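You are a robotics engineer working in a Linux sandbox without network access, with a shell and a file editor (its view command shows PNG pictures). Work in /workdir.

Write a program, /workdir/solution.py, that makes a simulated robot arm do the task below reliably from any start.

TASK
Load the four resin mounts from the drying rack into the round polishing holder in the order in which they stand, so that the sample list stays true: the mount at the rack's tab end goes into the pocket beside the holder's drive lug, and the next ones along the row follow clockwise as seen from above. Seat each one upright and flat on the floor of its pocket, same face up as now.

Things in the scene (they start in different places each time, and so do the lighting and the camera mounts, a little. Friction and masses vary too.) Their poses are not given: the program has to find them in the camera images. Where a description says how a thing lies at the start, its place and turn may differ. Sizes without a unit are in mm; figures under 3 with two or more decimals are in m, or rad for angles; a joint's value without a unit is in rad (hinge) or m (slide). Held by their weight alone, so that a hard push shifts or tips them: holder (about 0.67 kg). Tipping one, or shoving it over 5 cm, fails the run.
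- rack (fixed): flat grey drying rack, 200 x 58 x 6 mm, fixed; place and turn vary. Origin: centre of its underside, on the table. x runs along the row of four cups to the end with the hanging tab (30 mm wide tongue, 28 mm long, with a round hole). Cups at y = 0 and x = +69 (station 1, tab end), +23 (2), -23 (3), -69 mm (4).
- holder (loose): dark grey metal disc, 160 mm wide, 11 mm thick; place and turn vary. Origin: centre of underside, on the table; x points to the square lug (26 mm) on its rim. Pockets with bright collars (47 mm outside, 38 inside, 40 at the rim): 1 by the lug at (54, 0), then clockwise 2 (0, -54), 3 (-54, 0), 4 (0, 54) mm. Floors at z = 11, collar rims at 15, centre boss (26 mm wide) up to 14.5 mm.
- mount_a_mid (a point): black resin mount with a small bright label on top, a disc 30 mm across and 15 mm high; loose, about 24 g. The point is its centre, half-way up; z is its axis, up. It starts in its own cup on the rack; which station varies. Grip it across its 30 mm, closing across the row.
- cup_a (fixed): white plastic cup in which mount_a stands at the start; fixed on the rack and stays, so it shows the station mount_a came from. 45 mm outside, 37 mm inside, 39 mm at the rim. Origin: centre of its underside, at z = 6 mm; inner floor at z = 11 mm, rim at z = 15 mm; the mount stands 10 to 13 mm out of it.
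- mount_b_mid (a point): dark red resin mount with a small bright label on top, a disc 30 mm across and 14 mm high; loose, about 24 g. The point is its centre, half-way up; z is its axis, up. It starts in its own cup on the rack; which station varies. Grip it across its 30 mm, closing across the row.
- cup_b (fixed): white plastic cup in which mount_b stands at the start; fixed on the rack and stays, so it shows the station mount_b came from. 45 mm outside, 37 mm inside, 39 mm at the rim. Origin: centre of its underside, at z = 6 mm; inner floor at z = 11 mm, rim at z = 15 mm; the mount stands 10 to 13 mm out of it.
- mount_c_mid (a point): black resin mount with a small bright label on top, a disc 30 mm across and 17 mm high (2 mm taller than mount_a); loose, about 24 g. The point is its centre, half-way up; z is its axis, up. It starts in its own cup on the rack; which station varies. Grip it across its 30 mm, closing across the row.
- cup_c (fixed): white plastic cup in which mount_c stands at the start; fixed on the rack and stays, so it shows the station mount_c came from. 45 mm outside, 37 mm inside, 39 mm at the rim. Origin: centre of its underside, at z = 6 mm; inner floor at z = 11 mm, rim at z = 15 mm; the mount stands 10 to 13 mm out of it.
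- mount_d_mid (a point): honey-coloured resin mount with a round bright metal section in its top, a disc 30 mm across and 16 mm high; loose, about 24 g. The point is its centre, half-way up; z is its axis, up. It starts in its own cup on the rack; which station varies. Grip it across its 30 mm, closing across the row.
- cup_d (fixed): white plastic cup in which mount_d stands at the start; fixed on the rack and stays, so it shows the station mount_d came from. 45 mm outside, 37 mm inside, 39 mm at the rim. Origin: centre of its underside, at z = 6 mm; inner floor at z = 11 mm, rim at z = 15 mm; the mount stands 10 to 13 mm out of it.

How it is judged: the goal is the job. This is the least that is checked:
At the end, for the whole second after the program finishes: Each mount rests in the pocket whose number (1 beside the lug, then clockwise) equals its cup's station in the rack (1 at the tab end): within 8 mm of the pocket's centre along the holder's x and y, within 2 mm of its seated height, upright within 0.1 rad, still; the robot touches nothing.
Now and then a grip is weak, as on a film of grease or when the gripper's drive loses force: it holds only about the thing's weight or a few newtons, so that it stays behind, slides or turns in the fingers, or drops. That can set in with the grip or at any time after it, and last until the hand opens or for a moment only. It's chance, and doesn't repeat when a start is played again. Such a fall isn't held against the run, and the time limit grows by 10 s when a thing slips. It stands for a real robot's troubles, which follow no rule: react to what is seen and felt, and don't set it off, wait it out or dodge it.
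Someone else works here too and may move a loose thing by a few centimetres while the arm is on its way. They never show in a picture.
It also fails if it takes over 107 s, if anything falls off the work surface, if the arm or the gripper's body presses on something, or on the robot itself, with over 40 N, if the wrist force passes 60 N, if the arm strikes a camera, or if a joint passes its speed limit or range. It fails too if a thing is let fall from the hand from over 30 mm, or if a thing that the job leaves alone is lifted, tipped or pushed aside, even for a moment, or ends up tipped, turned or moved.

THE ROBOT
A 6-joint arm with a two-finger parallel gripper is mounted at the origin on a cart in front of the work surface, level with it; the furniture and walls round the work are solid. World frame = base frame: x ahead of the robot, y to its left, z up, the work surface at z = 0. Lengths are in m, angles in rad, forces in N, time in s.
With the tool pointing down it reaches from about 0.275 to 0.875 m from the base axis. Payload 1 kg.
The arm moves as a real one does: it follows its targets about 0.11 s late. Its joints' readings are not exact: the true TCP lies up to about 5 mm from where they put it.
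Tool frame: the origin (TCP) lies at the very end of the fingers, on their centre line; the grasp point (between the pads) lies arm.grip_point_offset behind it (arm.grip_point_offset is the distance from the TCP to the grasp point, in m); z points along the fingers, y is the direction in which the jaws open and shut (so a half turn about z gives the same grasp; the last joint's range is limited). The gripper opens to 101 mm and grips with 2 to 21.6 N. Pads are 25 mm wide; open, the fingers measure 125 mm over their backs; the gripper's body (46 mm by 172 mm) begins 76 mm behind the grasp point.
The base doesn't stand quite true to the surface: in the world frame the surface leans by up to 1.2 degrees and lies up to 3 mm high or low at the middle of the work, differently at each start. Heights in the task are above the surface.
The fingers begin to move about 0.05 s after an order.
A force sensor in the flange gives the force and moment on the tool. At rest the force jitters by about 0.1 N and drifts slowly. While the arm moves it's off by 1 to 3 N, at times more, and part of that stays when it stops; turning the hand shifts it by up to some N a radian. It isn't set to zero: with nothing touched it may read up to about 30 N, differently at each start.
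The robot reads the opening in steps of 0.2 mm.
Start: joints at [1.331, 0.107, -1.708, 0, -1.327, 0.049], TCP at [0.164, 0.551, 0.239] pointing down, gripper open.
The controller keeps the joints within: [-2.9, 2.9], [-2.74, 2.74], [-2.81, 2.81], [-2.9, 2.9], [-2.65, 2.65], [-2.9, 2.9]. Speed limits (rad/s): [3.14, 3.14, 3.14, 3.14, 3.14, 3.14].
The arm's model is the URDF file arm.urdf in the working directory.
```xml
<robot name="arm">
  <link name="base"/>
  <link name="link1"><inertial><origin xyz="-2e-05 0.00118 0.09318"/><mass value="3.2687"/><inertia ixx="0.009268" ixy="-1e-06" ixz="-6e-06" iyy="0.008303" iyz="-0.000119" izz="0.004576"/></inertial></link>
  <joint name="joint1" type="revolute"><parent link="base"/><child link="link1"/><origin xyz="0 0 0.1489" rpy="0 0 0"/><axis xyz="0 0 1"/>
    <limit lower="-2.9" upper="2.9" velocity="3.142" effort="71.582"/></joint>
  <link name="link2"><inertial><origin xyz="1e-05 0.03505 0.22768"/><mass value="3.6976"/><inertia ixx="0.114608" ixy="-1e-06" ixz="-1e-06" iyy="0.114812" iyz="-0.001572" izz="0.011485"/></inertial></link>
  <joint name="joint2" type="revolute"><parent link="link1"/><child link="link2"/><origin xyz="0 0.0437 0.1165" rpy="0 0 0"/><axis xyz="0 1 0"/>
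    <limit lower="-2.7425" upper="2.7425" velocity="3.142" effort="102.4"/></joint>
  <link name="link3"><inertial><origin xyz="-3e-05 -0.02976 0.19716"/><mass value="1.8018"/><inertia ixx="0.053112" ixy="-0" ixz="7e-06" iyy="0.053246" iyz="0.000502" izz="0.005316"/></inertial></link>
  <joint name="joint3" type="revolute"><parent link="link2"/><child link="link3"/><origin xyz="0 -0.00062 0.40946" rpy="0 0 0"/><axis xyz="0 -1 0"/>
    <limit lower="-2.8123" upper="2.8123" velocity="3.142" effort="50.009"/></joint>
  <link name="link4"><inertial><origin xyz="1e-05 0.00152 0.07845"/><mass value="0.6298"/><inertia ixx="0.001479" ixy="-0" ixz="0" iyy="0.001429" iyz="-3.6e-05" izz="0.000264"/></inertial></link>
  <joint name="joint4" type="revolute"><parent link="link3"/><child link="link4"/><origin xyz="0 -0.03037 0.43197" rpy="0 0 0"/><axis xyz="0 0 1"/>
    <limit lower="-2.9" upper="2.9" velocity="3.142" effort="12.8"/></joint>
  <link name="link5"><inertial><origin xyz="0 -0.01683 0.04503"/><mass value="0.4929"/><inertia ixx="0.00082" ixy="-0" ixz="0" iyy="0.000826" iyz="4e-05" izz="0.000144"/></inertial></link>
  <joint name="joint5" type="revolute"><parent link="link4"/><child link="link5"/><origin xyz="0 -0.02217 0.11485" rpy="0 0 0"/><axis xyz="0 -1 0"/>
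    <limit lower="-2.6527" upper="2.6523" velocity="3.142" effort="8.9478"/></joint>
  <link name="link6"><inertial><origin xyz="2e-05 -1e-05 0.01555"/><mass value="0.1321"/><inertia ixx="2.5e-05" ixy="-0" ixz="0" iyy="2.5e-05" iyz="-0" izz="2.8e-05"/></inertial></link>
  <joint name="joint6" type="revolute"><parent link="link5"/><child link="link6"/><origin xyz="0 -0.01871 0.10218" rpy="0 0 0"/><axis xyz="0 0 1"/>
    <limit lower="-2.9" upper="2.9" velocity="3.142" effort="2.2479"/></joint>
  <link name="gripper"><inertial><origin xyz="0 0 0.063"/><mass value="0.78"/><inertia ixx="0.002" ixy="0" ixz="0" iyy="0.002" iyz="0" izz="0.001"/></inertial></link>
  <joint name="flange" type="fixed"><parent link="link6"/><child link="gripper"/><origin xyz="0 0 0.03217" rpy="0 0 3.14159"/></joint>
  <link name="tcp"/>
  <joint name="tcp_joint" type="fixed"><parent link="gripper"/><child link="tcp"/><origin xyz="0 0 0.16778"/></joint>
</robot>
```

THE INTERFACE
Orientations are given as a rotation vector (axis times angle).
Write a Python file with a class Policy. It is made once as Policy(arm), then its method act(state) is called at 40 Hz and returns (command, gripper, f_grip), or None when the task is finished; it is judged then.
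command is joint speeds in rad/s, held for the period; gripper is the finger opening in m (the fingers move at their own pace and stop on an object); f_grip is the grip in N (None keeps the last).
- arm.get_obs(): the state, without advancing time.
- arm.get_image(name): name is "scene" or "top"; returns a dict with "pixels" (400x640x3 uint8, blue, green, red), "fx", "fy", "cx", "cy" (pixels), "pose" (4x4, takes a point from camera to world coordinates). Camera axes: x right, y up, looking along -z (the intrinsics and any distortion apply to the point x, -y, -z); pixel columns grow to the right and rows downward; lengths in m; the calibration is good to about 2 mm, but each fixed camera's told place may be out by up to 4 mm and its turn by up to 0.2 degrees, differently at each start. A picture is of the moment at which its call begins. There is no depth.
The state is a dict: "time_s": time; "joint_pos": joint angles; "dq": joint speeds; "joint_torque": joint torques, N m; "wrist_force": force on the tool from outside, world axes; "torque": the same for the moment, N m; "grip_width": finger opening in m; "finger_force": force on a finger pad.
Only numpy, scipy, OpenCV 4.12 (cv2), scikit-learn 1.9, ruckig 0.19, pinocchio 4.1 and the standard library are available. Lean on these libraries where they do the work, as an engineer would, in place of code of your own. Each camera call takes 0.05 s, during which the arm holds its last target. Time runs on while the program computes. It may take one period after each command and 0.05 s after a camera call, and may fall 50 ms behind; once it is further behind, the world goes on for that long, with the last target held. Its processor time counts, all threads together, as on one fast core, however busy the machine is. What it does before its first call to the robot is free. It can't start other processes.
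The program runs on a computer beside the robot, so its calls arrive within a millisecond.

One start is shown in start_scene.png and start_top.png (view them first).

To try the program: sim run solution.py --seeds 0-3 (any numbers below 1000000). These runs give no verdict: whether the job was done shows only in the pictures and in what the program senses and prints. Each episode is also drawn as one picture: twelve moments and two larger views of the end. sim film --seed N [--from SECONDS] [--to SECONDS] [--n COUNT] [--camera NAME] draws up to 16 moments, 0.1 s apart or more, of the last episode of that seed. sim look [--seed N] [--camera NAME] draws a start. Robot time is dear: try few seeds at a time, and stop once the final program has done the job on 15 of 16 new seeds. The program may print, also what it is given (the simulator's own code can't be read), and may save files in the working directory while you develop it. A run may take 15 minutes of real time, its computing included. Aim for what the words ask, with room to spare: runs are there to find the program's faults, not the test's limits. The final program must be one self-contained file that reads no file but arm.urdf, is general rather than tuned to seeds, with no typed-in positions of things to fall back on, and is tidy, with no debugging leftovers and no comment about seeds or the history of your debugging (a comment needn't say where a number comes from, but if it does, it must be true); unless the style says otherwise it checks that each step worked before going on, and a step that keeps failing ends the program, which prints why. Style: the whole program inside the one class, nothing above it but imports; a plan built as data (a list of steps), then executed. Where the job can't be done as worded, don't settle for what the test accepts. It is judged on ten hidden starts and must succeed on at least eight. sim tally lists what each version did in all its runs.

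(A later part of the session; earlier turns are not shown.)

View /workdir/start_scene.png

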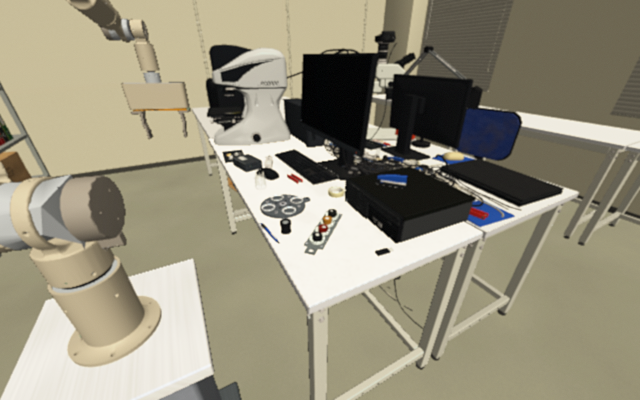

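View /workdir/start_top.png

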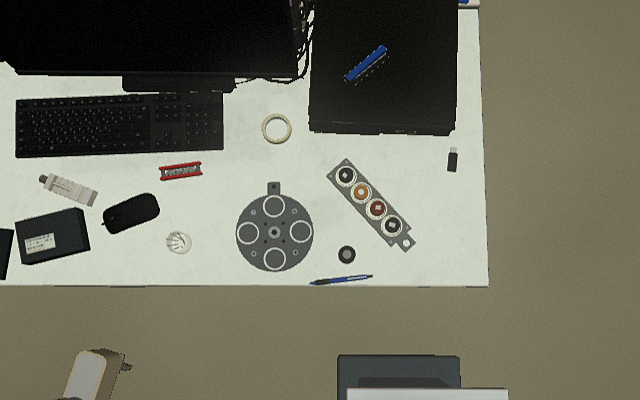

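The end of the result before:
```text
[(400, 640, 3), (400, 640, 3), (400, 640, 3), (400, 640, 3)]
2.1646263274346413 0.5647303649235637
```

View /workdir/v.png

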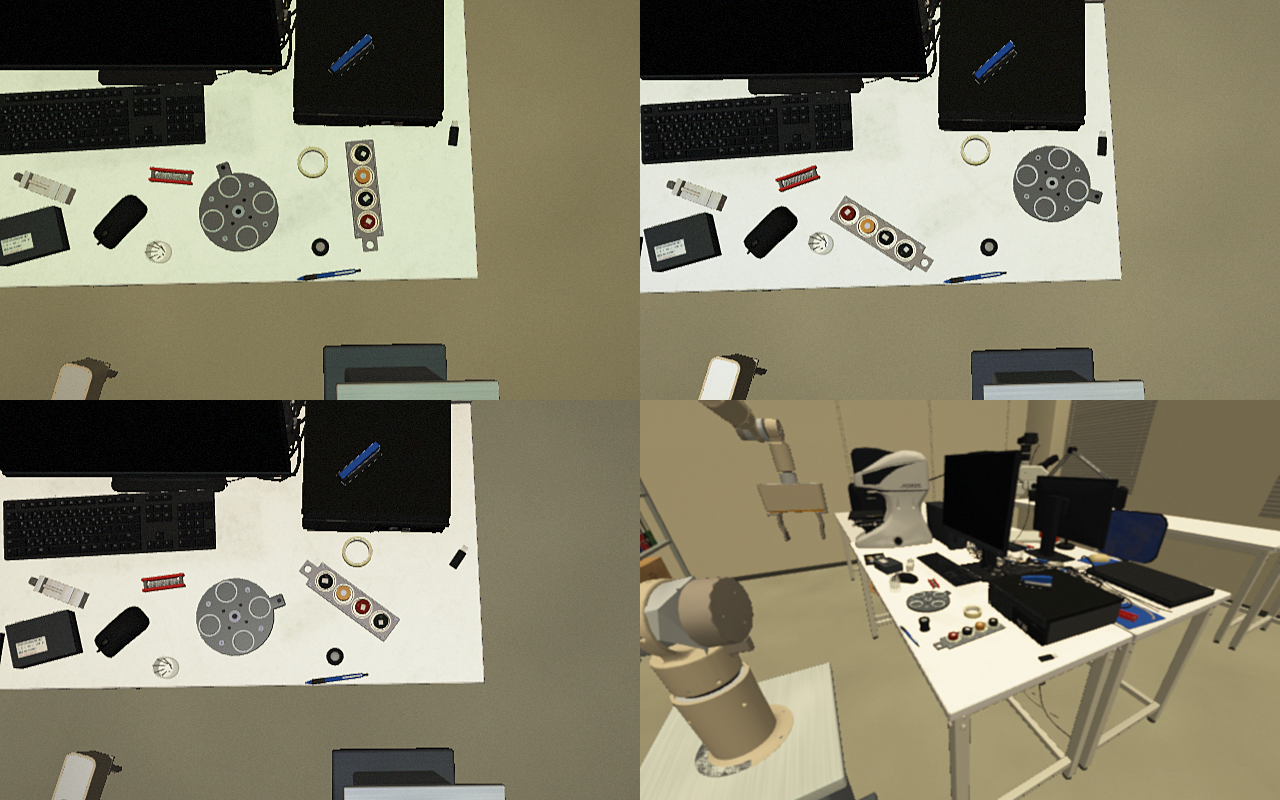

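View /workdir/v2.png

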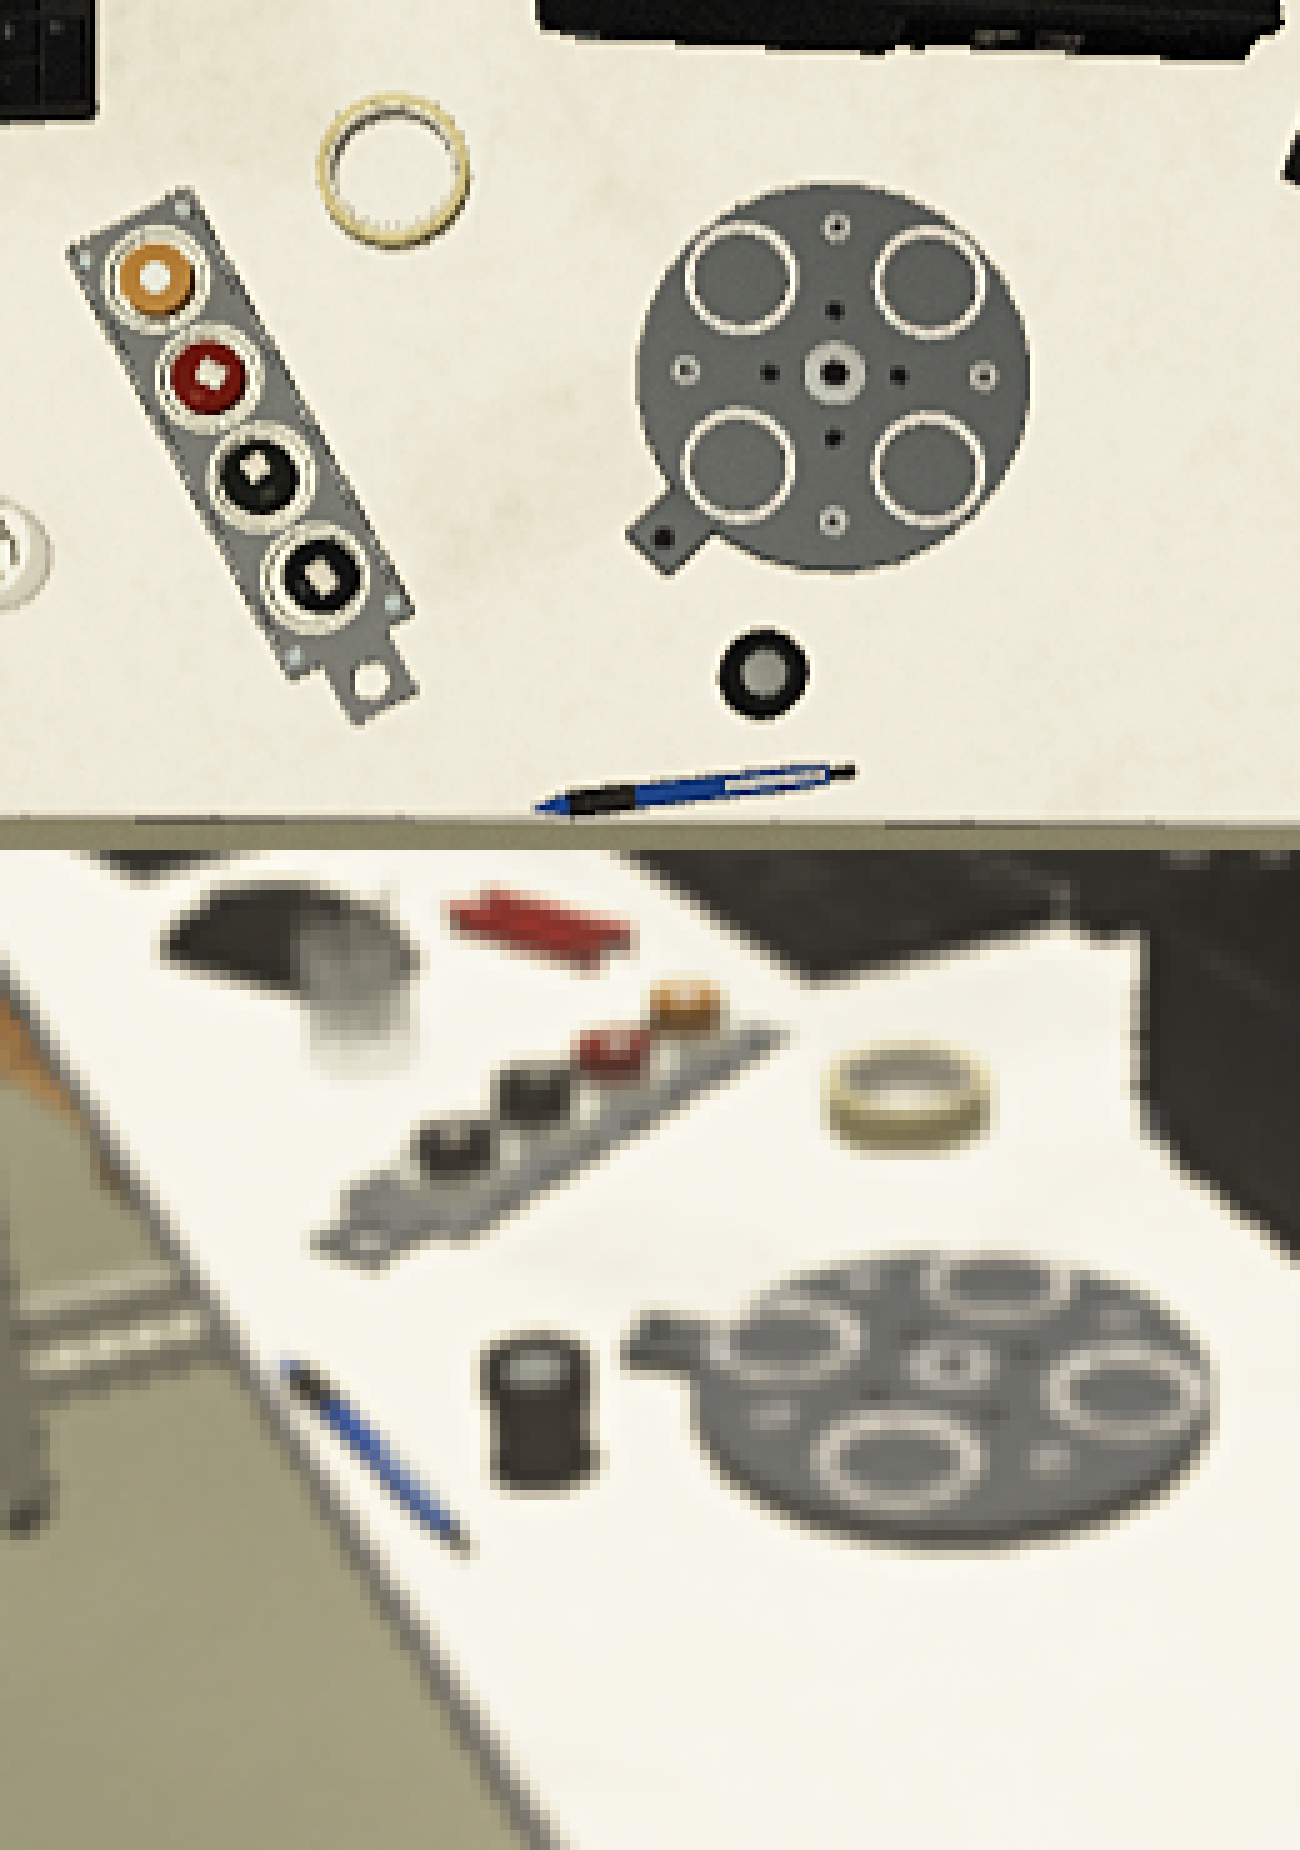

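```bash
cd /workdir; sim look --seed 0 --camera foo; mkdir -p looks; for s in $(seq 4 19); do p=$(sim look --seed $s --camera top | awk '{print $2}'); cp $p looks/top$s.png; done
python3 -c "
import cv2,numpy as np,pickle
ims=[cv2.imread(f'looks/top{i}.png')[90:310,120:520] for i in range(4,20)]
cv2.imwrite('v.png',np.vstack([np.hstack(ims[i:i+4]) for i in range(0,16,4)]))
d=pickle.load(open('data/p1_3637.pkl','rb'))
s=np.mean([x['pixels'] for x in d['scene']],0).astype('uint8')
cv2.imwrite('v2.png',cv2.resize(s[0:270,100:500],None,fx=4,fy=4,interpolation=cv2.INTER_CUBIC))
"
```

View /workdir/v.png

View /workdir/v2.png

```text
refused: cameras: scene, top
```

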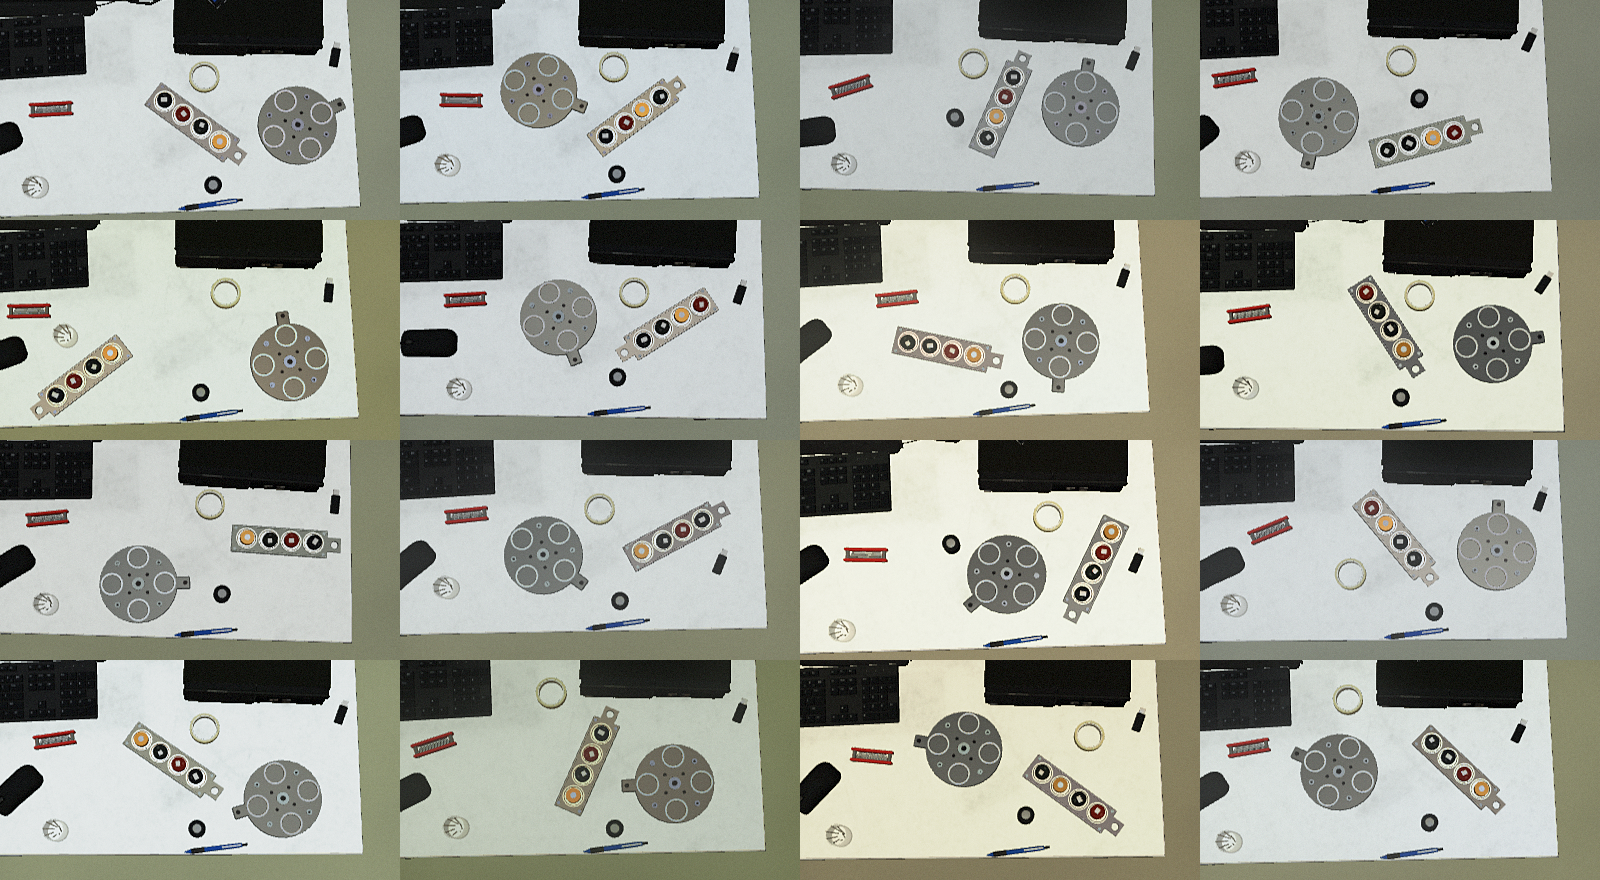

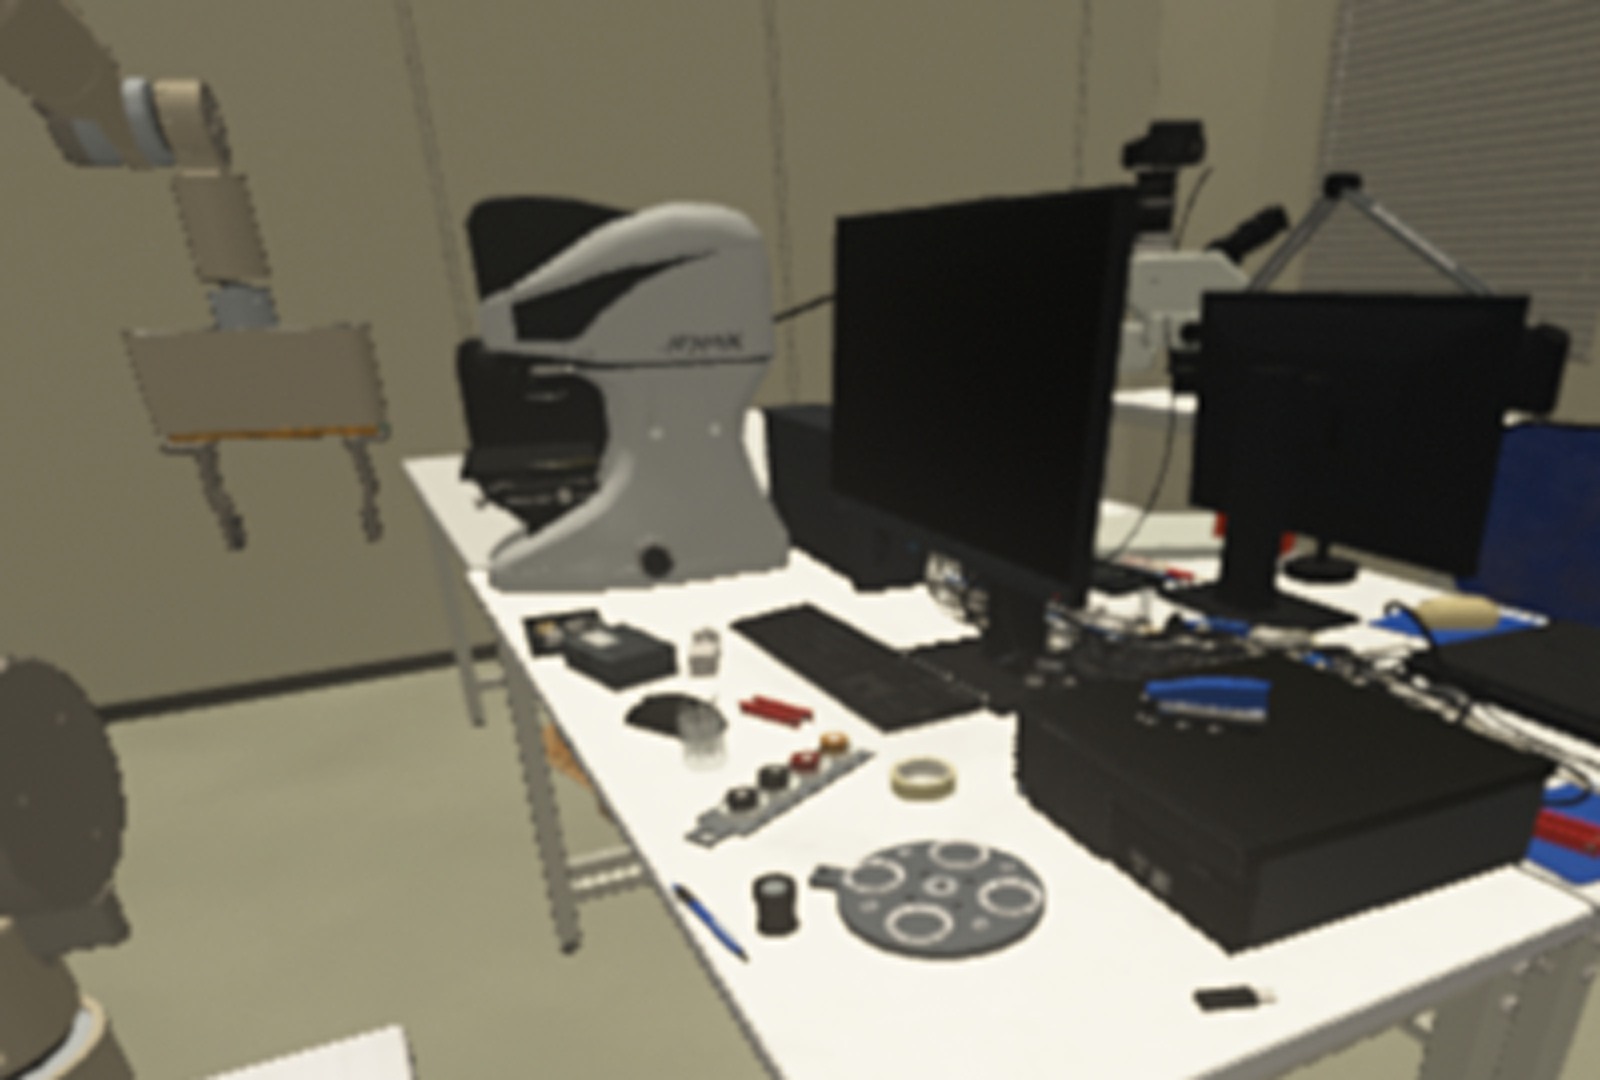

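```bash
cd /workdir; cat > tri.py <<'E'
import cv2,numpy as np,pickle
d=pickle.load(open('data/p1_3637.pkl','rb'))
T,S=d['top'][0],d['scene'][0]
def ray(c,u,v):
    r=c['pose'][:3,:3]@np.array([(u-c['cx'])/c['fx'],-(v-c['cy'])/c['fy'],-1]);return c['pose'][:3,3],r/np.linalg.norm(r)
def sc(u,v): return 100+(u+.5)/4-.5,(v+.5)/4-.5
def gnd(c,u,v,z=0):
    o,r=ray(c,u,v);return o+r*(z-o[2])/r[2]
def tri(a,b):
    o1,r1=ray(T,*a);o2,r2=ray(S,*sc(*b))
    t=np.linalg.lstsq(np.c_[r1,-r2],o2-o1,rcond=None)[0];return (o1+r1*t[0]).round(3),(o2+r2*t[1]).round(3)
print('canister top',tri((352.4,264.2),(775,885)))
print('boss',tri((366.4,204.2),(940,886)))
print('tape',tri((278.3,163.5),(923,772)))
print('PC corner base',gnd(S,*sc(1232,950)),gnd(S,*sc(1018,780)))
p=gnd(S,*sc(1232,950));o,r=ray(S,*sc(1235,850));print('PC h',o+r*np.linalg.norm(p[:2]-o[:2])/np.linalg.norm(r[:2]))
p=gnd(S,*sc(705,758));print('glass',p)
for v in (715,690):
  o,r=ray(S,*sc(703,v));print('glass h',o+r*np.linalg.norm(p[:2]-o[:2])/np.linalg.norm(r[:2]))
for u,v in((0,0),(639,0),(0,399),(639,399),(120,90),(520,310)):print(u,v,gnd(T,u,v))
t=np.mean([x['pixels'] for x in d['top']],0).astype('uint8')
s=np.mean([x['pixels'] for x in d['scene']],0).astype('uint8')
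cv2.imwrite('v.png',np.hstack([cv2.resize(t[:,:],None,fx=1.5,fy=1.5),cv2.resize(s[155:205,250:300],None,fx=12,fy=12,interpolation=cv2.INTER_CUBIC)]))
E
python3 tri.py
```

View /workdir/v.png

```text
canister top (array([0.41 , 0.144, 0.04 ]), array([0.409, 0.144, 0.04 ]))
boss (array([0.532, 0.114, 0.017]), array([0.53 , 0.115, 0.017]))
tape (array([0.614, 0.293, 0.023]), array([0.614, 0.293, 0.023]))
PC corner base [ 0.67802456 -0.04130838  0.        ] [0.70574894 0.27423889 0.        ]
PC h [ 0.67348408 -0.03646711  0.07949269]
glass [0.46405916 0.48430794 0.        ]
glass h [0.46724149 0.48341443 0.04656422]
glass h [0.47011944 0.48259674 0.07270887]
0 0 [0.97980328 0.90319259 0.        ]
639 0 [ 0.97956978 -0.47429792  0.        ]
0 399 [0.14727369 0.83276202 0.        ]
639 399 [ 0.15373686 -0.41292496  0.        ]
120 90 [0.77721353 0.63158691 0.        ]
520 310 [ 0.32305198 -0.19012021  0.        ]
```

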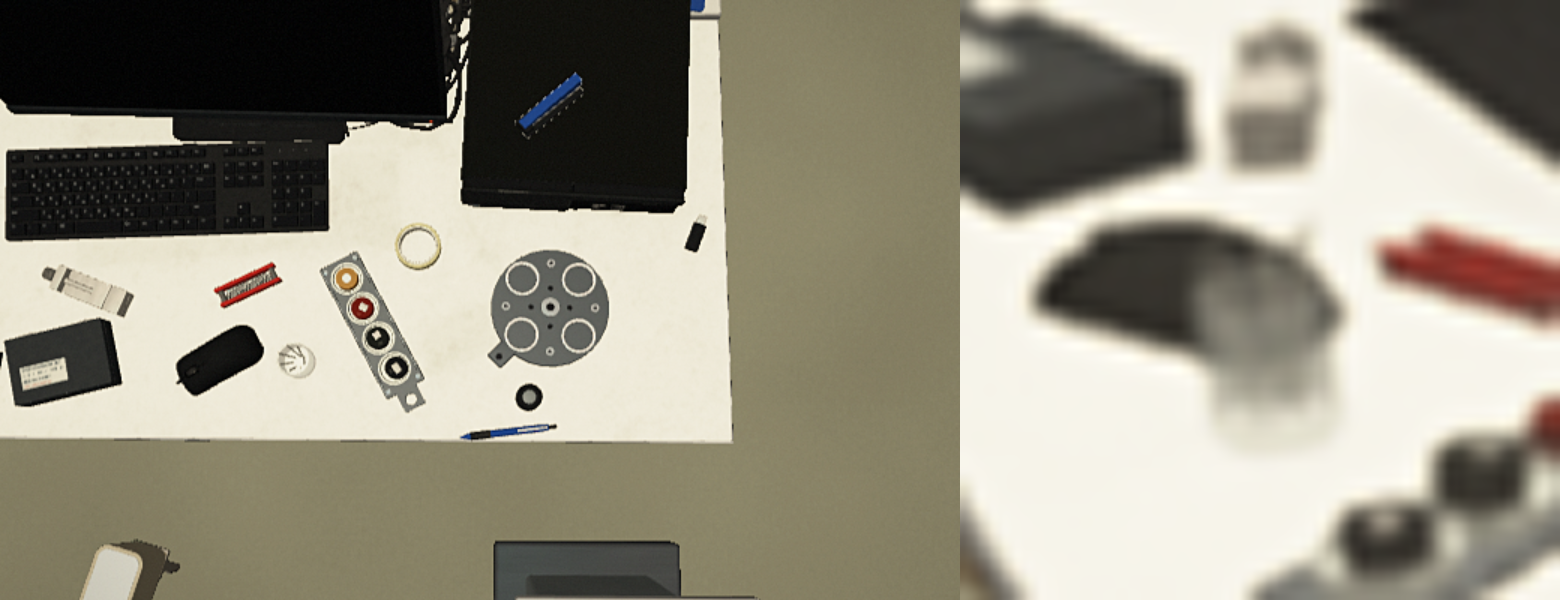

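```bash
cd /workdir; cat > solution.py <<'E'
import cv2
import numpy as np
import pinocchio as pin
import ruckig
from scipy.optimize import least_squares, linear_sum_assignment


class Policy:
    """Moves four resin mounts from a drying rack into a polishing holder, keeping their order.

    The top camera finds the parts. Touching the fixed rack ties the camera's coordinates to the
    arm's. Each mount is then carried low, lowered until it is felt to stand on its pocket's floor,
    and checked in a new picture. "Seen" places are the camera's, on a surface taken to be z = 0;
    a part's pose is (x, y, turn); the hand's pose is (x, y, z, yaw) with the fingers pointing down.
    """

    class Failure(Exception):
        """A step that cannot be completed."""

    DT = 0.025

    # The parts (m). Cups and pockets have their floors and rims at the same heights.
    STATIONS = np.array([[0.069, 0], [0.023, 0], [-0.023, 0], [-0.069, 0]])
    POCKETS = np.array([[0.054, 0], [0, -0.054], [-0.054, 0], [0, 0.054]])
    RACK_OUTLINE = np.array([[-0.1, -0.029], [0.1, -0.029], [0.1, -0.015], [0.128, -0.015],
                             [0.128, 0.015], [0.1, 0.015], [0.1, 0.029], [-0.1, 0.029]])
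    LUG_OUTLINE = np.array([[0.075, -0.013], [0.101, -0.013], [0.101, 0.013], [0.075, 0.013]])
    RACK_TOP, FLOOR, RIM, BOSS_TOP, MOUNT_HEIGHT = 0.006, 0.011, 0.015, 0.0145, 0.0155
    MOUNT_R, CUP_R, COLLAR_IN_R, COLLAR_OUT_R, HOLDER_R = 0.015, 0.0225, 0.02, 0.0235, 0.08
    PAD_WIDTH = 0.025

    # The map: the top picture redrawn on a level plane, over the arm's reach.
    CELL = 0.002
    MAP_ORIGIN = np.array([0.25, -0.5])
    MAP_SHAPE = (650, 315)

    # ------------------------------------------------------------------ geometry

    @staticmethod
    def _turn(points, angle):
        c, s = np.cos(angle), np.sin(angle)
        return np.asarray(points) @ np.array([[c, s], [-s, c]])

    def _to_world(self, pose, points):
        return self._turn(points, pose[2]) + pose[:2]

    def _to_part(self, pose, points):
        return self._turn(np.asarray(points) - pose[:2], -pose[2])

    @staticmethod
    def _spokes(count):
        angles = np.arange(count) * 2 * np.pi / count
        return np.c_[np.cos(angles), np.sin(angles)]

    # ------------------------------------------------------------------ vision

    def _picture(self, frames=2):
        shots = [self.arm.get_image("top") for _ in range(frames)]
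        self.camera = shots[0]
        return sum(shot["pixels"].astype(np.float32) for shot in shots) / frames

    def _sample(self, image, xy, z):
        """The image's values at a 2-D array of seen places at height z."""
        cam = self.camera
        points = np.dstack([xy, np.broadcast_to(z, xy.shape[:2])])
        local = (points - cam["pose"][:3, 3]) @ cam["pose"][:3, :3]
        u = cam["cx"] - cam["fx"] * local[..., 0] / local[..., 2]
        v = cam["cy"] + cam["fy"] * local[..., 1] / local[..., 2]
        return cv2.remap(image, u.astype(np.float32), v.astype(np.float32), cv2.INTER_CUBIC,
                         borderMode=cv2.BORDER_REPLICATE)

    def _grid(self, centre, half):
        """Seen places, one cell apart, on a square round a centre."""
        steps = np.arange(-round(half / self.CELL), round(half / self.CELL) + 1) * self.CELL
        return np.dstack(np.meshgrid(steps, steps)) + centre

    def _circle_edges(self, centre, radius, z, count, brighter):
        """Edge points as rows of x, y, z and the normal towards the brighter side (+1: outside)."""
        spokes = self._spokes(count)
        return np.c_[centre + radius * spokes, np.full(count, z), brighter * spokes]

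    def _polygon_edges(self, corners, z):
        rows = []
        for a, b in zip(corners, np.roll(corners, -1, axis=0)):
            length = np.linalg.norm(b - a)
            along = (b - a) / length
            rows += [[*(a + s * along), z, along[1], -along[0]]
                     for s in np.arange(0.004, length - 0.003, 0.004)]
        return np.array(rows)

    def _inside(self, outline, points):
        """How far points lie inside an outline."""
        contour = (outline * 1000).astype(np.float32)
        depths = [cv2.pointPolygonTest(contour, tuple(p), True) for p in points.reshape(-1, 2) * 1000]
        return np.reshape(depths, points.shape[:-1]) / 1000

    def _build_models(self):
        """Edge models for exact fits, and rough drawings at every turn for the search."""
        self.mount_edges = self._circle_edges(0, self.MOUNT_R, 0, 32, 1)
        self.rack_edges = np.vstack(
            [self._polygon_edges(self.RACK_OUTLINE, self.RACK_TOP / 2)]
            + [self._circle_edges(c, self.CUP_R, self.RIM, 24, -1) for c in self.STATIONS])
        self.holder_edges = np.vstack(
            [self._circle_edges(0, self.HOLDER_R, self.FLOOR / 2, 64, 1)]
            + [self._circle_edges(c, r, self.RIM, 28, side) for c in self.POCKETS
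               for r, side in ((self.COLLAR_IN_R, 1), (self.COLLAR_OUT_R, -1))])

        grid = self._grid(0, 0.14)
        distance = lambda centres: np.linalg.norm(grid[:, :, None] - centres, axis=3).min(axis=2)
        depth, to_cup = self._inside(self.RACK_OUTLINE, grid), distance(self.STATIONS)
        rack = np.select([to_cup < self.MOUNT_R, to_cup < self.CUP_R, depth > 0], [0.2, 0.9, 0.5], 1.0)
        self.rack_views = self._turned_views(rack, depth > -0.01)
        depth = np.maximum(self.HOLDER_R - distance(np.zeros((1, 2))), self._inside(self.LUG_OUTLINE, grid))
        to_pocket = distance(self.POCKETS)
        collar = (to_pocket > self.COLLAR_IN_R) & (to_pocket < self.COLLAR_OUT_R)
        holder = np.select([collar, depth > 0], [0.9, 0.45], 1.0)
        self.holder_views = self._turned_views(holder, (depth > -0.01) & (to_pocket > 0.018))

    @staticmethod
    def _turned_views(drawing, mask):
        """Half-size copies of a drawing and its mask, every five degrees."""
        size = len(drawing)
        layers = cv2.GaussianBlur(np.dstack([drawing, mask]).astype(np.float32), (0, 0), 1)
        views = []
        for degrees in range(0, 360, 5):
            matrix = cv2.getRotationMatrix2D((size // 2, size // 2), -degrees, 1)
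            view = cv2.warpAffine(layers, matrix, (size, size))[::2, ::2]
            views.append((np.radians(degrees), view[..., 0].copy(), (view[..., 1] > 0.5).astype(np.float32)))
        return views

    def _search(self, blue, views, grid):
        """The pose at which a part's drawing best matches the picture within a grid."""
        plan = cv2.GaussianBlur(self._sample(blue, grid, self.FLOOR), (0, 0), 1)[::2, ::2] / 255
        best = (-1, None)
        for angle, drawing, mask in views:
            scores = cv2.matchTemplate(plan, drawing, cv2.TM_CCOEFF_NORMED, mask=mask)
            _, score, _, (col, row) = cv2.minMaxLoc(np.nan_to_num(scores, posinf=0, neginf=0))
            if score > best[0]:
                half = len(drawing) // 2
                best = (score, np.r_[grid[2 * (row + half), 2 * (col + half)], angle])
        return best[1]

    def _edge_offsets(self, blue, edges, pose, reach, z=0.0):
        """Where the picture's edges lie along the model's normals, and which were found at all."""
        points, normals = self._to_world(pose, edges[:, :2]), self._turn(edges[:, 3:], pose[2])
        steps = np.arange(-reach - 0.001, reach + 0.0011, 0.00025)
        profiles = self._sample(blue, points[:, None] + steps[:, None] * normals[:, None], edges[:, 2:3] + z)
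        rise = profiles[:, 8:] - profiles[:, :-8]
        peak = rise.argmax(axis=1)
        found = (peak > 0) & (peak < rise.shape[1] - 1) & (rise.max(axis=1) > 10)
        return points, normals, steps[4:-4][peak], found

    def _fit(self, blue, edges, pose, z=0.0):
        """Refines a pose on the picture's edges. Also gives the share of the model that agrees."""
        pose = np.array(pose, float)
        for reach in (0.005, 0.004, 0.003, 0.002):
            points, normals, offsets, found = self._edge_offsets(blue, edges, pose, reach, z)
            if found.sum() < 8:
                return pose, 0.0
            arms = points - pose[:2]
            slopes = np.c_[normals, arms[:, 0] * normals[:, 1] - arms[:, 1] * normals[:, 0]][found]
            slopes, offsets = np.vstack([slopes, 0.01 * np.eye(3)]), np.r_[offsets[found], 0, 0, 0]
            pose += least_squares(lambda d: 1000 * (slopes @ d - offsets), np.zeros(3),
                                  jac=lambda d: 1000 * slopes, loss="soft_l1", f_scale=0.6).x
        return pose, self._agreement(blue, edges, pose, z)

    def _agreement(self, blue, edges, pose, z=0.0):
        _, _, offsets, found = self._edge_offsets(blue, edges, pose, 0.003, z)
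        return np.mean(found & (np.abs(offsets) < 0.0016))
E
cat > tv.py <<'E'
import cv2,numpy as np,pickle,time,glob
cv2.setNumThreads(1)
from solution import Policy
d=pickle.load(open('data/p1_3637.pkl','rb'))
P=Policy();P._build_models();P.camera=d['top'][0]
grid=np.dstack(np.meshgrid(np.arange(315),np.arange(650)))*P.CELL+P.MAP_ORIGIN
out=[]
for f in [f'looks/top{i}.png' for i in range(4,20)]+['pics/look_1.png','pics/look_2.png','pics/look_3.png','start_top.png']:
    im=cv2.imread(f).astype(np.float32);b=im[...,0].copy()
    t=time.process_time()
    r0=P._search(b,P.rack_views,grid);h0=P._search(b,P.holder_views,grid);t1=time.process_time()
    r,ra=P._fit(b,P.rack_edges,r0);h,ha=P._fit(b,P.holder_edges,h0)
    ms=[P._fit(b,P.mount_edges,np.r_[c,0],0.0187) for c in P._to_world(r,P.STATIONS)]
    print(f,r.round(3),round(ra,2),h.round(3),round(ha,2),[((P._to_part(r,m[:2])-s)*1000).round(1).tolist()+[round(float(a),2)] for (m,a),s in zip(ms,P.STATIONS)],round(t1-t,2),round(time.process_time()-t1,2))
    g=np.dstack(np.meshgrid(np.arange(-140,140),-np.arange(-45,45)))*.001
    a=P._sample(im,P._to_world(r,g),.012)
    g=np.dstack(np.meshgrid(np.arange(-140,140),-np.arange(-90,90)))*.001
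    out.append(np.vstack([a,P._sample(im,P._to_world(h,g),.012)]))
cv2.imwrite('v.png',np.vstack([np.hstack(out[i:i+5]) for i in range(0,20,5)]).clip(0,255).astype('uint8'))
E
python3 tv.py
```

View /workdir/v.png

```text
looks/top4.png [0.519 0.225 4.081] 0.99 [0.513 0.012 5.171] 0.99 [[0.6, -0.9, 1.0], [-1.8, 1.7, 0.94], [-0.1, 0.5, 0.84], [-0.9, 1.7, 0.91]] 1.53 0.06
looks/top5.png [0.529 0.141 5.356] 0.88 [0.584 0.334 4.345] 0.74 [[-2.7, -0.9, 0.97], [-2.3, 0.0, 0.94], [2.3, -1.8, 0.94], [-0.4, 0.9, 0.88]] 1.49 0.06
looks/top6.png [0.547 0.208 5.878] 0.97 [0.548 0.045 6.097] 0.92 [[-2.8, 0.3, 0.88], [0.1, -0.7, 0.75], [2.4, -0.3, 0.81], [0.6, -0.2, 0.97]] 1.49 0.06
looks/top7.png [0.479 0.168 4.979] 0.96 [0.529 0.374 2.94 ] 0.85 [[0.7, -1.5, 1.0], [1.9, -1.2, 0.78], [-0.6, 1.2, 0.88], [0.6, -1.0, 1.0]] 1.48 0.06
looks/top8.png [0.451 0.44  2.239] 0.95 [0.478 0.028 0.131] 0.92 [[-1.2, -0.1, 0.75], [0.2, -0.9, 0.66], [-1.7, -1.2, 0.88], [2.1, -1.7, 0.84]] 1.48 0.05
looks/top9.png [0.557 0.064 2.134] 0.92 [0.57  0.294 3.516] 0.8 [[-0.2, 0.6, 1.0], [-0.9, -2.4, 0.91], [-0.8, -1.9, 0.88], [0.7, 0.3, 0.75]] 1.48 0.06
looks/top10.png [0.503 0.327 4.509] 0.93 [0.52  0.085 3.073] 0.64 [[-1.7, 0.5, 0.94], [-1.1, -1.4, 0.88], [-0.9, 0.3, 0.91], [0.7, -1.6, 0.75]] 1.52 0.06
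looks/top11.png [0.56  0.24  3.719] 0.98 [0.516 0.021 4.853] 0.99 [[1.9, -0.2, 0.97], [-1.4, 0.8, 0.78], [1.0, -0.9, 0.81], [0.9, -0.6, 0.91]] 1.5 0.06
looks/top12.png [0.562 0.046 4.643] 0.87 [0.473 0.333 4.742] 0.8 [[-0.1, 0.4, 0.91], [-0.8, 1.7, 0.97], [2.1, -1.1, 0.78], [1.3, -0.3, 0.78]] 1.47 0.06
looks/top13.png [0.572 0.062 5.208] 0.93 [0.532 0.324 4.082] 0.98 [[-0.9, -0.5, 0.97], [-0.8, -0.5, 1.0], [0.3, -1.6, 0.69], [-2.8, 1.3, 0.81]] 1.5 0.06
looks/top14.png [0.516 0.013 2.693] 0.99 [0.494 0.195 2.288] 1.0 [[1.4, -0.8, 1.0], [-1.3, 0.2, 0.72], [-0.4, 2.7, 0.62], [1.2, -0.9, 0.94]] 1.49 0.06
looks/top15.png [0.577 0.223 3.836] 0.96 [0.541 0.013 6.224] 0.93 [[-0.2, -1.3, 0.84], [0.9, -0.8, 0.97], [-0.1, -0.7, 0.72], [1.3, -1.3, 1.0]] 1.49 0.06
looks/top16.png [0.565 0.272 4.106] 0.95 [0.485 0.042 1.872] 0.83 [[-3.6, 0.6, 0.94], [0.6, 1.1, 0.84], [1.0, 0.7, 0.88], [0.8, -0.8, 0.81]] 1.49 0.06
looks/top17.png [0.553 0.235 5.878] 0.92 [0.516 0.058 1.62 ] 0.97 [[0.4, -1.4, 0.84], [-1.0, 0.6, 0.78], [-0.2, 0.1, 0.78], [-0.6, -0.4, 0.94]] 1.49 0.06
looks/top18.png [0.496 0.068 4.076] 0.91 [0.586 0.283 1.394] 0.65 [[-2.8, 1.5, 1.0], [-1.5, -0.1, 0.94], [-1.7, 0.7, 0.94], [-0.1, 0.4, 0.97]] 1.48 0.06
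looks/top19.png [0.55  0.095 3.945] 0.89 [0.539 0.333 1.167] 0.76 [[-0.2, 0.8, 0.72], [-0.2, -1.4, 0.97], [-0.8, 1.8, 0.97], [0.5, 0.8, 0.78]] 1.47 0.05
pics/look_1.png [0.568 0.119 3.238] 0.93 [0.518 0.374 0.353] 0.93 [[1.6, -1.1, 1.0], [1.1, -0.7, 1.0], [0.7, -1.4, 0.91], [-0.6, 1.5, 0.66]] 1.48 0.06
pics/look_2.png [0.476 0.376 4.152] 0.97 [0.578 0.022 4.422] 0.83 [[0.1, -0.1, 1.0], [-0.1, 0.5, 0.84], [1.6, 0.1, 1.0], [-0.3, 1.1, 0.88]] 1.49 0.05
pics/look_3.png [0.54  0.143 0.932] 0.97 [0.508 0.381 5.064] 0.94 [[-1.3, 1.2, 0.97], [1.1, -0.5, 0.81], [0.2, -1.9, 0.97], [-0.5, 0.5, 0.88]] 1.46 0.05
start_top.png [0.54  0.11  3.877] 0.94 [0.476 0.3   0.032] 0.75 [[-0.9, 1.8, 0.94], [-0.0, 2.3, 0.91], [0.0, -0.9, 0.91], [-0.8, 0.7, 0.94]] 1.46 0.05
```

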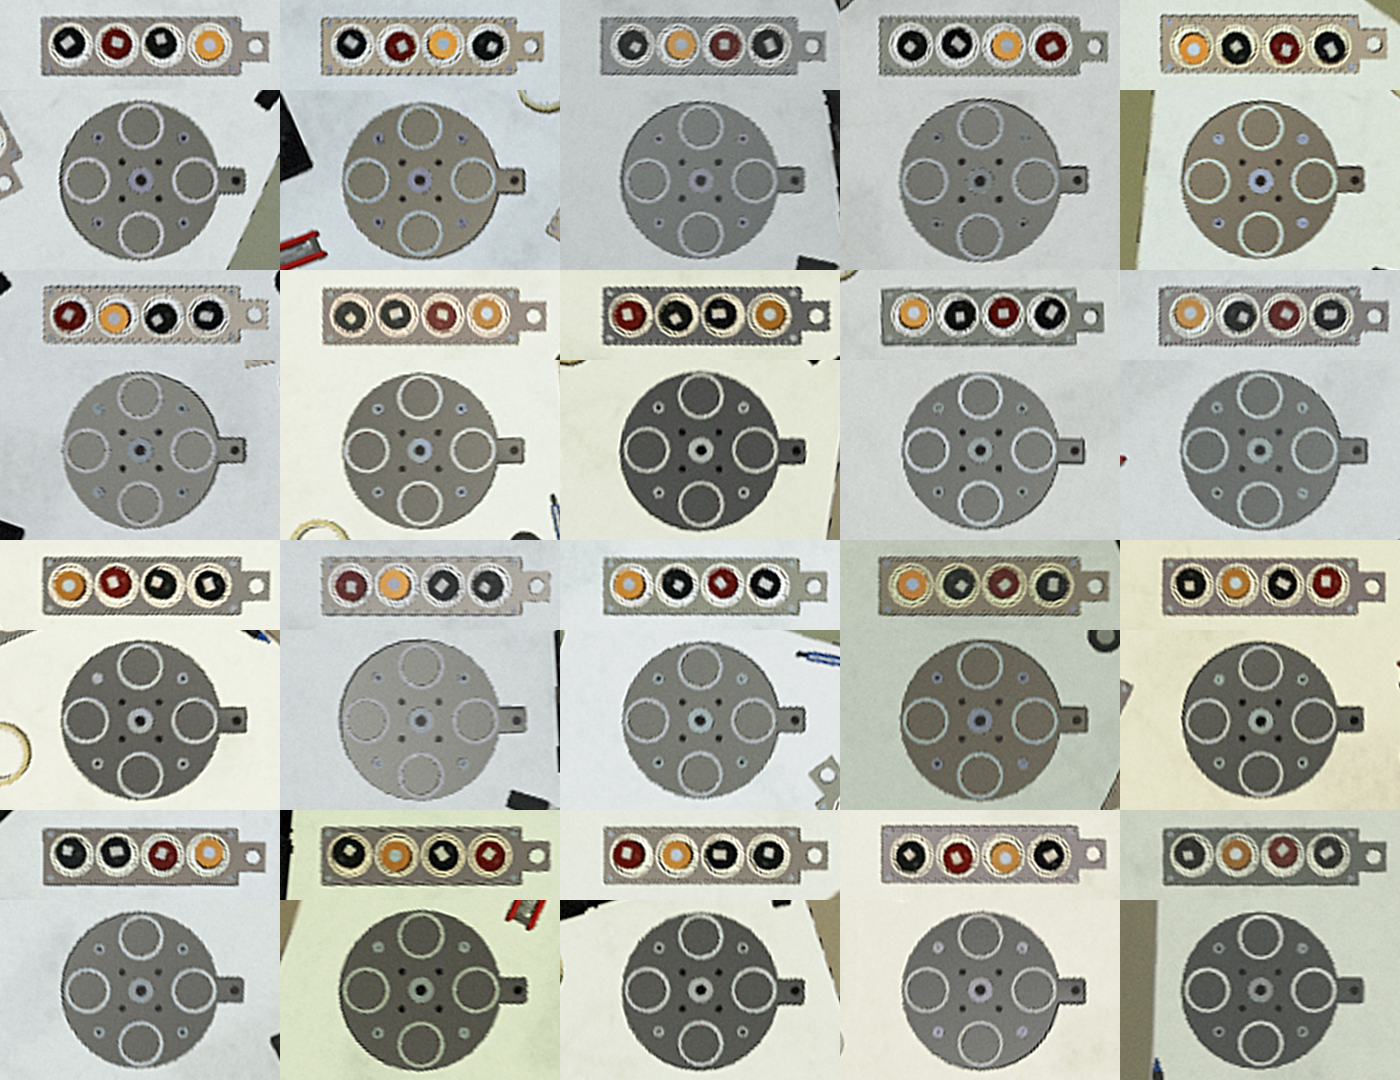

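```bash
cd /workdir; cat > tv2.py <<'E'
import cv2,numpy as np,pickle,time,glob
np.set_printoptions(linewidth=200,suppress=True)
from solution import Policy
P=Policy();P._build_models()
grid=np.dstack(np.meshgrid(np.arange(315),np.arange(650)))*P.CELL+P.MAP_ORIGIN
for f in glob.glob('data/*.pkl'):
    d=pickle.load(open(f,'rb'));P.camera=d['top'][0]
    im=np.mean([x['pixels'] for x in d['top']],0).astype(np.float32)
    for b in (im[...,0].copy(),cv2.cvtColor(im,cv2.COLOR_BGR2GRAY)):
        r,ra=P._fit(b,P.rack_edges,P._search(b,P.rack_views,grid));h,ha=P._fit(b,P.holder_edges,P._search(b,P.holder_views,grid))
        print(r.round(4),ra,h.round(4),ha)
    rs=np.arange(14,28)*.001
    for c in P._to_world(h,P.POCKETS): print(P._sample(b,c+P._spokes(32)[:,None]*rs[:,None],.015).mean(0).round())
    for c in P._to_world(r,P.STATIONS): print(P._sample(b,c+P._spokes(32)[:,None]*rs[:,None],.015).mean(0).round())
    _,_,o,fd=P._edge_offsets(b,P.holder_edges,h,.003);print((o[:64]*1000).round(1));print((o[64:].reshape(8,28)*1000).round(1))
E
python3 tv2.py
```

```text
[0.5334 0.0993 3.218 ] 0.9650655021834061 [0.4898 0.3536 0.3289] 0.9930555555555556
[0.5334 0.0993 3.2181] 0.9606986899563319 [0.4898 0.3537 0.3289] 0.9930555555555556
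[ 83.  81.  76.  71.  79. 113. 158. 179. 163. 123.  87.  72.  77.  84.]
[ 86.  85.  80.  74.  80. 113. 158. 181. 164. 124.  89.  74.  83.  97.]
[ 87.  86.  82.  73.  79. 112. 158. 182. 165. 125.  89.  74.  77.  88.]
[ 83.  82.  77.  69.  77. 113. 159. 182. 166. 123.  86.  78.  91. 104.]
[ 57. 121. 181. 198. 173. 159. 182. 195. 164. 121. 103. 106. 113. 120.]
[ 23.  96. 174. 198. 173. 162. 186. 197. 163. 118. 103. 112. 121. 123.]
[112. 135. 163. 173. 161. 165. 192. 194. 156. 118. 106. 112. 121. 126.]
[ 59.  98. 131. 148. 152. 167. 192. 194. 159. 117.  99. 104. 111. 117.]
[ 2.8  1.8 -0.2 -0.2  0.3  0.3  0.3  0.8  0.5  1.3  0.3  0.3  0.5  0.3  0.8  0.5  0.8  0.   0.3  0.3  0.  -0.2  0.  -0.2 -0.5 -0.5 -0.7 -0.5 -0.5 -0.5 -0.5 -0.7 -0.2  0.   0.   0.   0.   0.   0.
  0.5  0.3  0.  -0.2  0.   1.  -0.5 -0.2 -0.7  0.  -0.2  0.  -0.2 -0.2 -0.5 -1.   0.  -0.5 -0.7 -1.2 -0.5 -0.2  0.   0.   0.5]
[[-1.  -1.2 -1.5 -1.  -1.  -0.7 -0.7 -0.7 -0.7 -0.5 -0.7 -1.  -0.5 -0.5 -1.2 -0.2 -0.2 -0.2  0.  -0.7 -0.7 -0.2 -0.7 -0.2 -1.  -1.2 -1.  -1.2]
 [ 0.5  1.3  1.   0.8  1.   1.   1.   0.8  0.8  0.8  0.3  0.3  0.   0.   0.8  0.3  0.5  0.8  0.8  0.5  0.3  0.8  1.   0.5  0.5  0.3  0.   0.8]
 [-1.2 -1.  -1.2 -0.7 -1.  -0.5 -0.5 -0.7 -0.7 -0.7 -1.  -1.  -0.7 -0.7 -1.2 -0.5 -0.5 -0.5 -0.5 -0.5  0.  -0.5 -0.7 -0.5 -0.5 -1.  -1.  -1. ]
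 [ 0.5  0.8  0.8  0.8  0.8  1.   1.3  0.8  1.   1.   0.5  0.5  0.3  0.   0.8  0.5  0.5  1.   0.5  0.8  0.5  0.5  0.5  1.   0.5  0.5  0.3  0.8]
 [-1.  -0.7 -1.  -0.7 -0.7 -0.2 -1.2 -0.7 -0.5 -0.7 -1.  -1.  -1.5 -1.  -0.7 -0.7 -0.7 -0.5 -0.5 -0.5 -0.2 -0.2 -0.2 -0.5 -0.2 -0.7 -0.7 -0.7]
 [ 0.   0.8  0.8  0.8  0.8  0.8  1.   1.   1.   0.8  0.3  0.8  0.5 -0.2  0.3  0.   0.3  0.8  0.5  1.5  0.8  0.8  0.5  0.5  0.5  0.   0.5  0.3]
 [-0.7 -1.5 -0.7 -1.  -1.2 -0.5 -0.5 -1.  -1.  -0.7 -0.7 -1.  -1.2 -1.  -0.7 -0.5 -0.7 -0.5 -0.5  0.   0.  -0.5 -0.5 -0.5 -0.7 -0.7 -1.  -1.2]
 [ 0.5  0.5  0.5  0.5  0.8  0.5  1.   1.   0.8  0.5  0.5  0.8  0.8  0.3  0.3  0.5  0.5  0.8  1.   0.8  0.8  1.   1.   0.5  0.8  0.5  0.3  0.5]]
[0.5099 0.3562 3.6444] 0.9868995633187773 [0.5326 0.1143 2.3379] 0.9861111111111112
[0.5099 0.3562 3.6442] 1.0 [0.5326 0.1143 2.3371] 0.9930555555555556
[104. 103.  98.  88.  96. 143. 208. 246. 231. 174. 116.  92.  94.  99.]
[ 99.  96.  90.  84.  97. 145. 209. 243. 224. 166. 110.  89. 101. 118.]
[ 95.  92.  84.  77.  93. 147. 210. 244. 222. 161. 105.  91. 102. 115.]
[ 98.  97.  91.  82.  94. 144. 210. 244. 224. 163. 106.  86.  95. 109.]
[ 98. 132. 157. 166. 165. 182. 217. 229. 194. 140. 114. 116. 127. 136.]
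[ 26.  90. 165. 204. 200. 196. 214. 221. 189. 143. 120. 121. 131. 134.]
[ 37.  97. 179. 219. 204. 189. 209. 221. 188. 138. 118. 122. 133. 141.]
[108. 132. 182. 205. 190. 187. 214. 224. 188. 138. 112. 114. 123. 125.]
[-0.2 -1.   0.3  0.   0.   0.  -0.5 -0.5 -0.7  0.   0.  -0.2  0.3 -0.5  0.   0.   0.3 -0.5  0.  -0.2  0.   0.3  0.   0.5  0.   0.5  0.3  1.   0.   1.   0.8  0.3  1.3  0.8  0.5  0.   0.3  0.   0.
  0.5 -0.2  0.   0.   0.5  0.  -0.5  0.   0.3  0.8  0.3  0.   0.3  0.   0.5  0.   0.   0.3  0.8 -0.2  0.   0.3  0.3  0.3 -1.5]
[[-0.2 -0.5 -0.7 -1.  -0.7 -0.5 -0.5 -0.5 -0.2 -0.5 -0.5 -0.7 -0.5 -0.7 -0.7 -0.7 -0.7 -1.2 -1.2 -1.  -1.  -1.  -0.7 -0.5 -0.5 -0.5 -0.2 -0.2]
 [ 0.5  0.3  0.3 -0.2  0.  -0.2  0.3  0.8  0.5  1.   0.5  0.5  1.   0.8  0.8  0.3  0.3  0.8  0.3  0.   0.5  0.3  0.8  0.8  1.3  0.5  0.8  0.5]
 [-0.2 -1.  -0.7 -0.7 -0.7 -0.5 -1.  -0.5 -0.7 -0.7 -0.2 -0.5 -0.7 -0.7 -1.5 -0.7 -1.5 -1.5 -0.7 -1.2 -0.7 -1.  -0.5 -0.2 -0.7 -0.7 -0.2 -0.5]
 [ 0.5  0.3  0.  -0.2  0.   0.   0.5  0.5  1.   0.8  1.   1.   0.5  0.5  0.3  0.   0.3  0.5 -0.5  0.3  0.8  1.   1.   0.8  0.5  0.5  1.   0.8]
 [-0.7 -0.5 -1.2 -0.5 -0.7 -1.2 -0.7 -0.5 -0.7 -0.5 -0.7 -1.2 -0.7 -1.2 -1.5 -1.  -1.5 -1.2 -0.7 -1.5 -0.7 -0.7 -0.7 -0.7 -0.2  0.  -0.7 -0.5]
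 [ 0.3  0.3  0.8 -0.2  0.   0.5  0.5  0.5  0.5  0.8  0.8  0.8  0.8  1.3  1.   0.8  0.5 -0.2 -0.2  0.5  0.3  0.5  1.   0.8  1.   0.8  0.8  1. ]
 [-0.2 -0.7 -0.7 -1.  -1.  -0.5 -0.5 -0.2 -0.7 -0.2 -0.7 -0.7 -0.5 -0.7 -1.  -1.2 -1.  -1.5 -0.7 -1.5 -1.  -1.  -0.7 -0.2 -0.7 -0.5 -0.2 -0.5]
 [ 0.5  0.  -0.2  0.3  0.3 -1.   0.3  0.3  0.5  0.8  0.5  0.5  1.   0.5  1.   0.5  0.3  0.5 -0.2  0.3  0.5  0.5  1.   0.8  1.5  0.8  0.8  0.5]]
```

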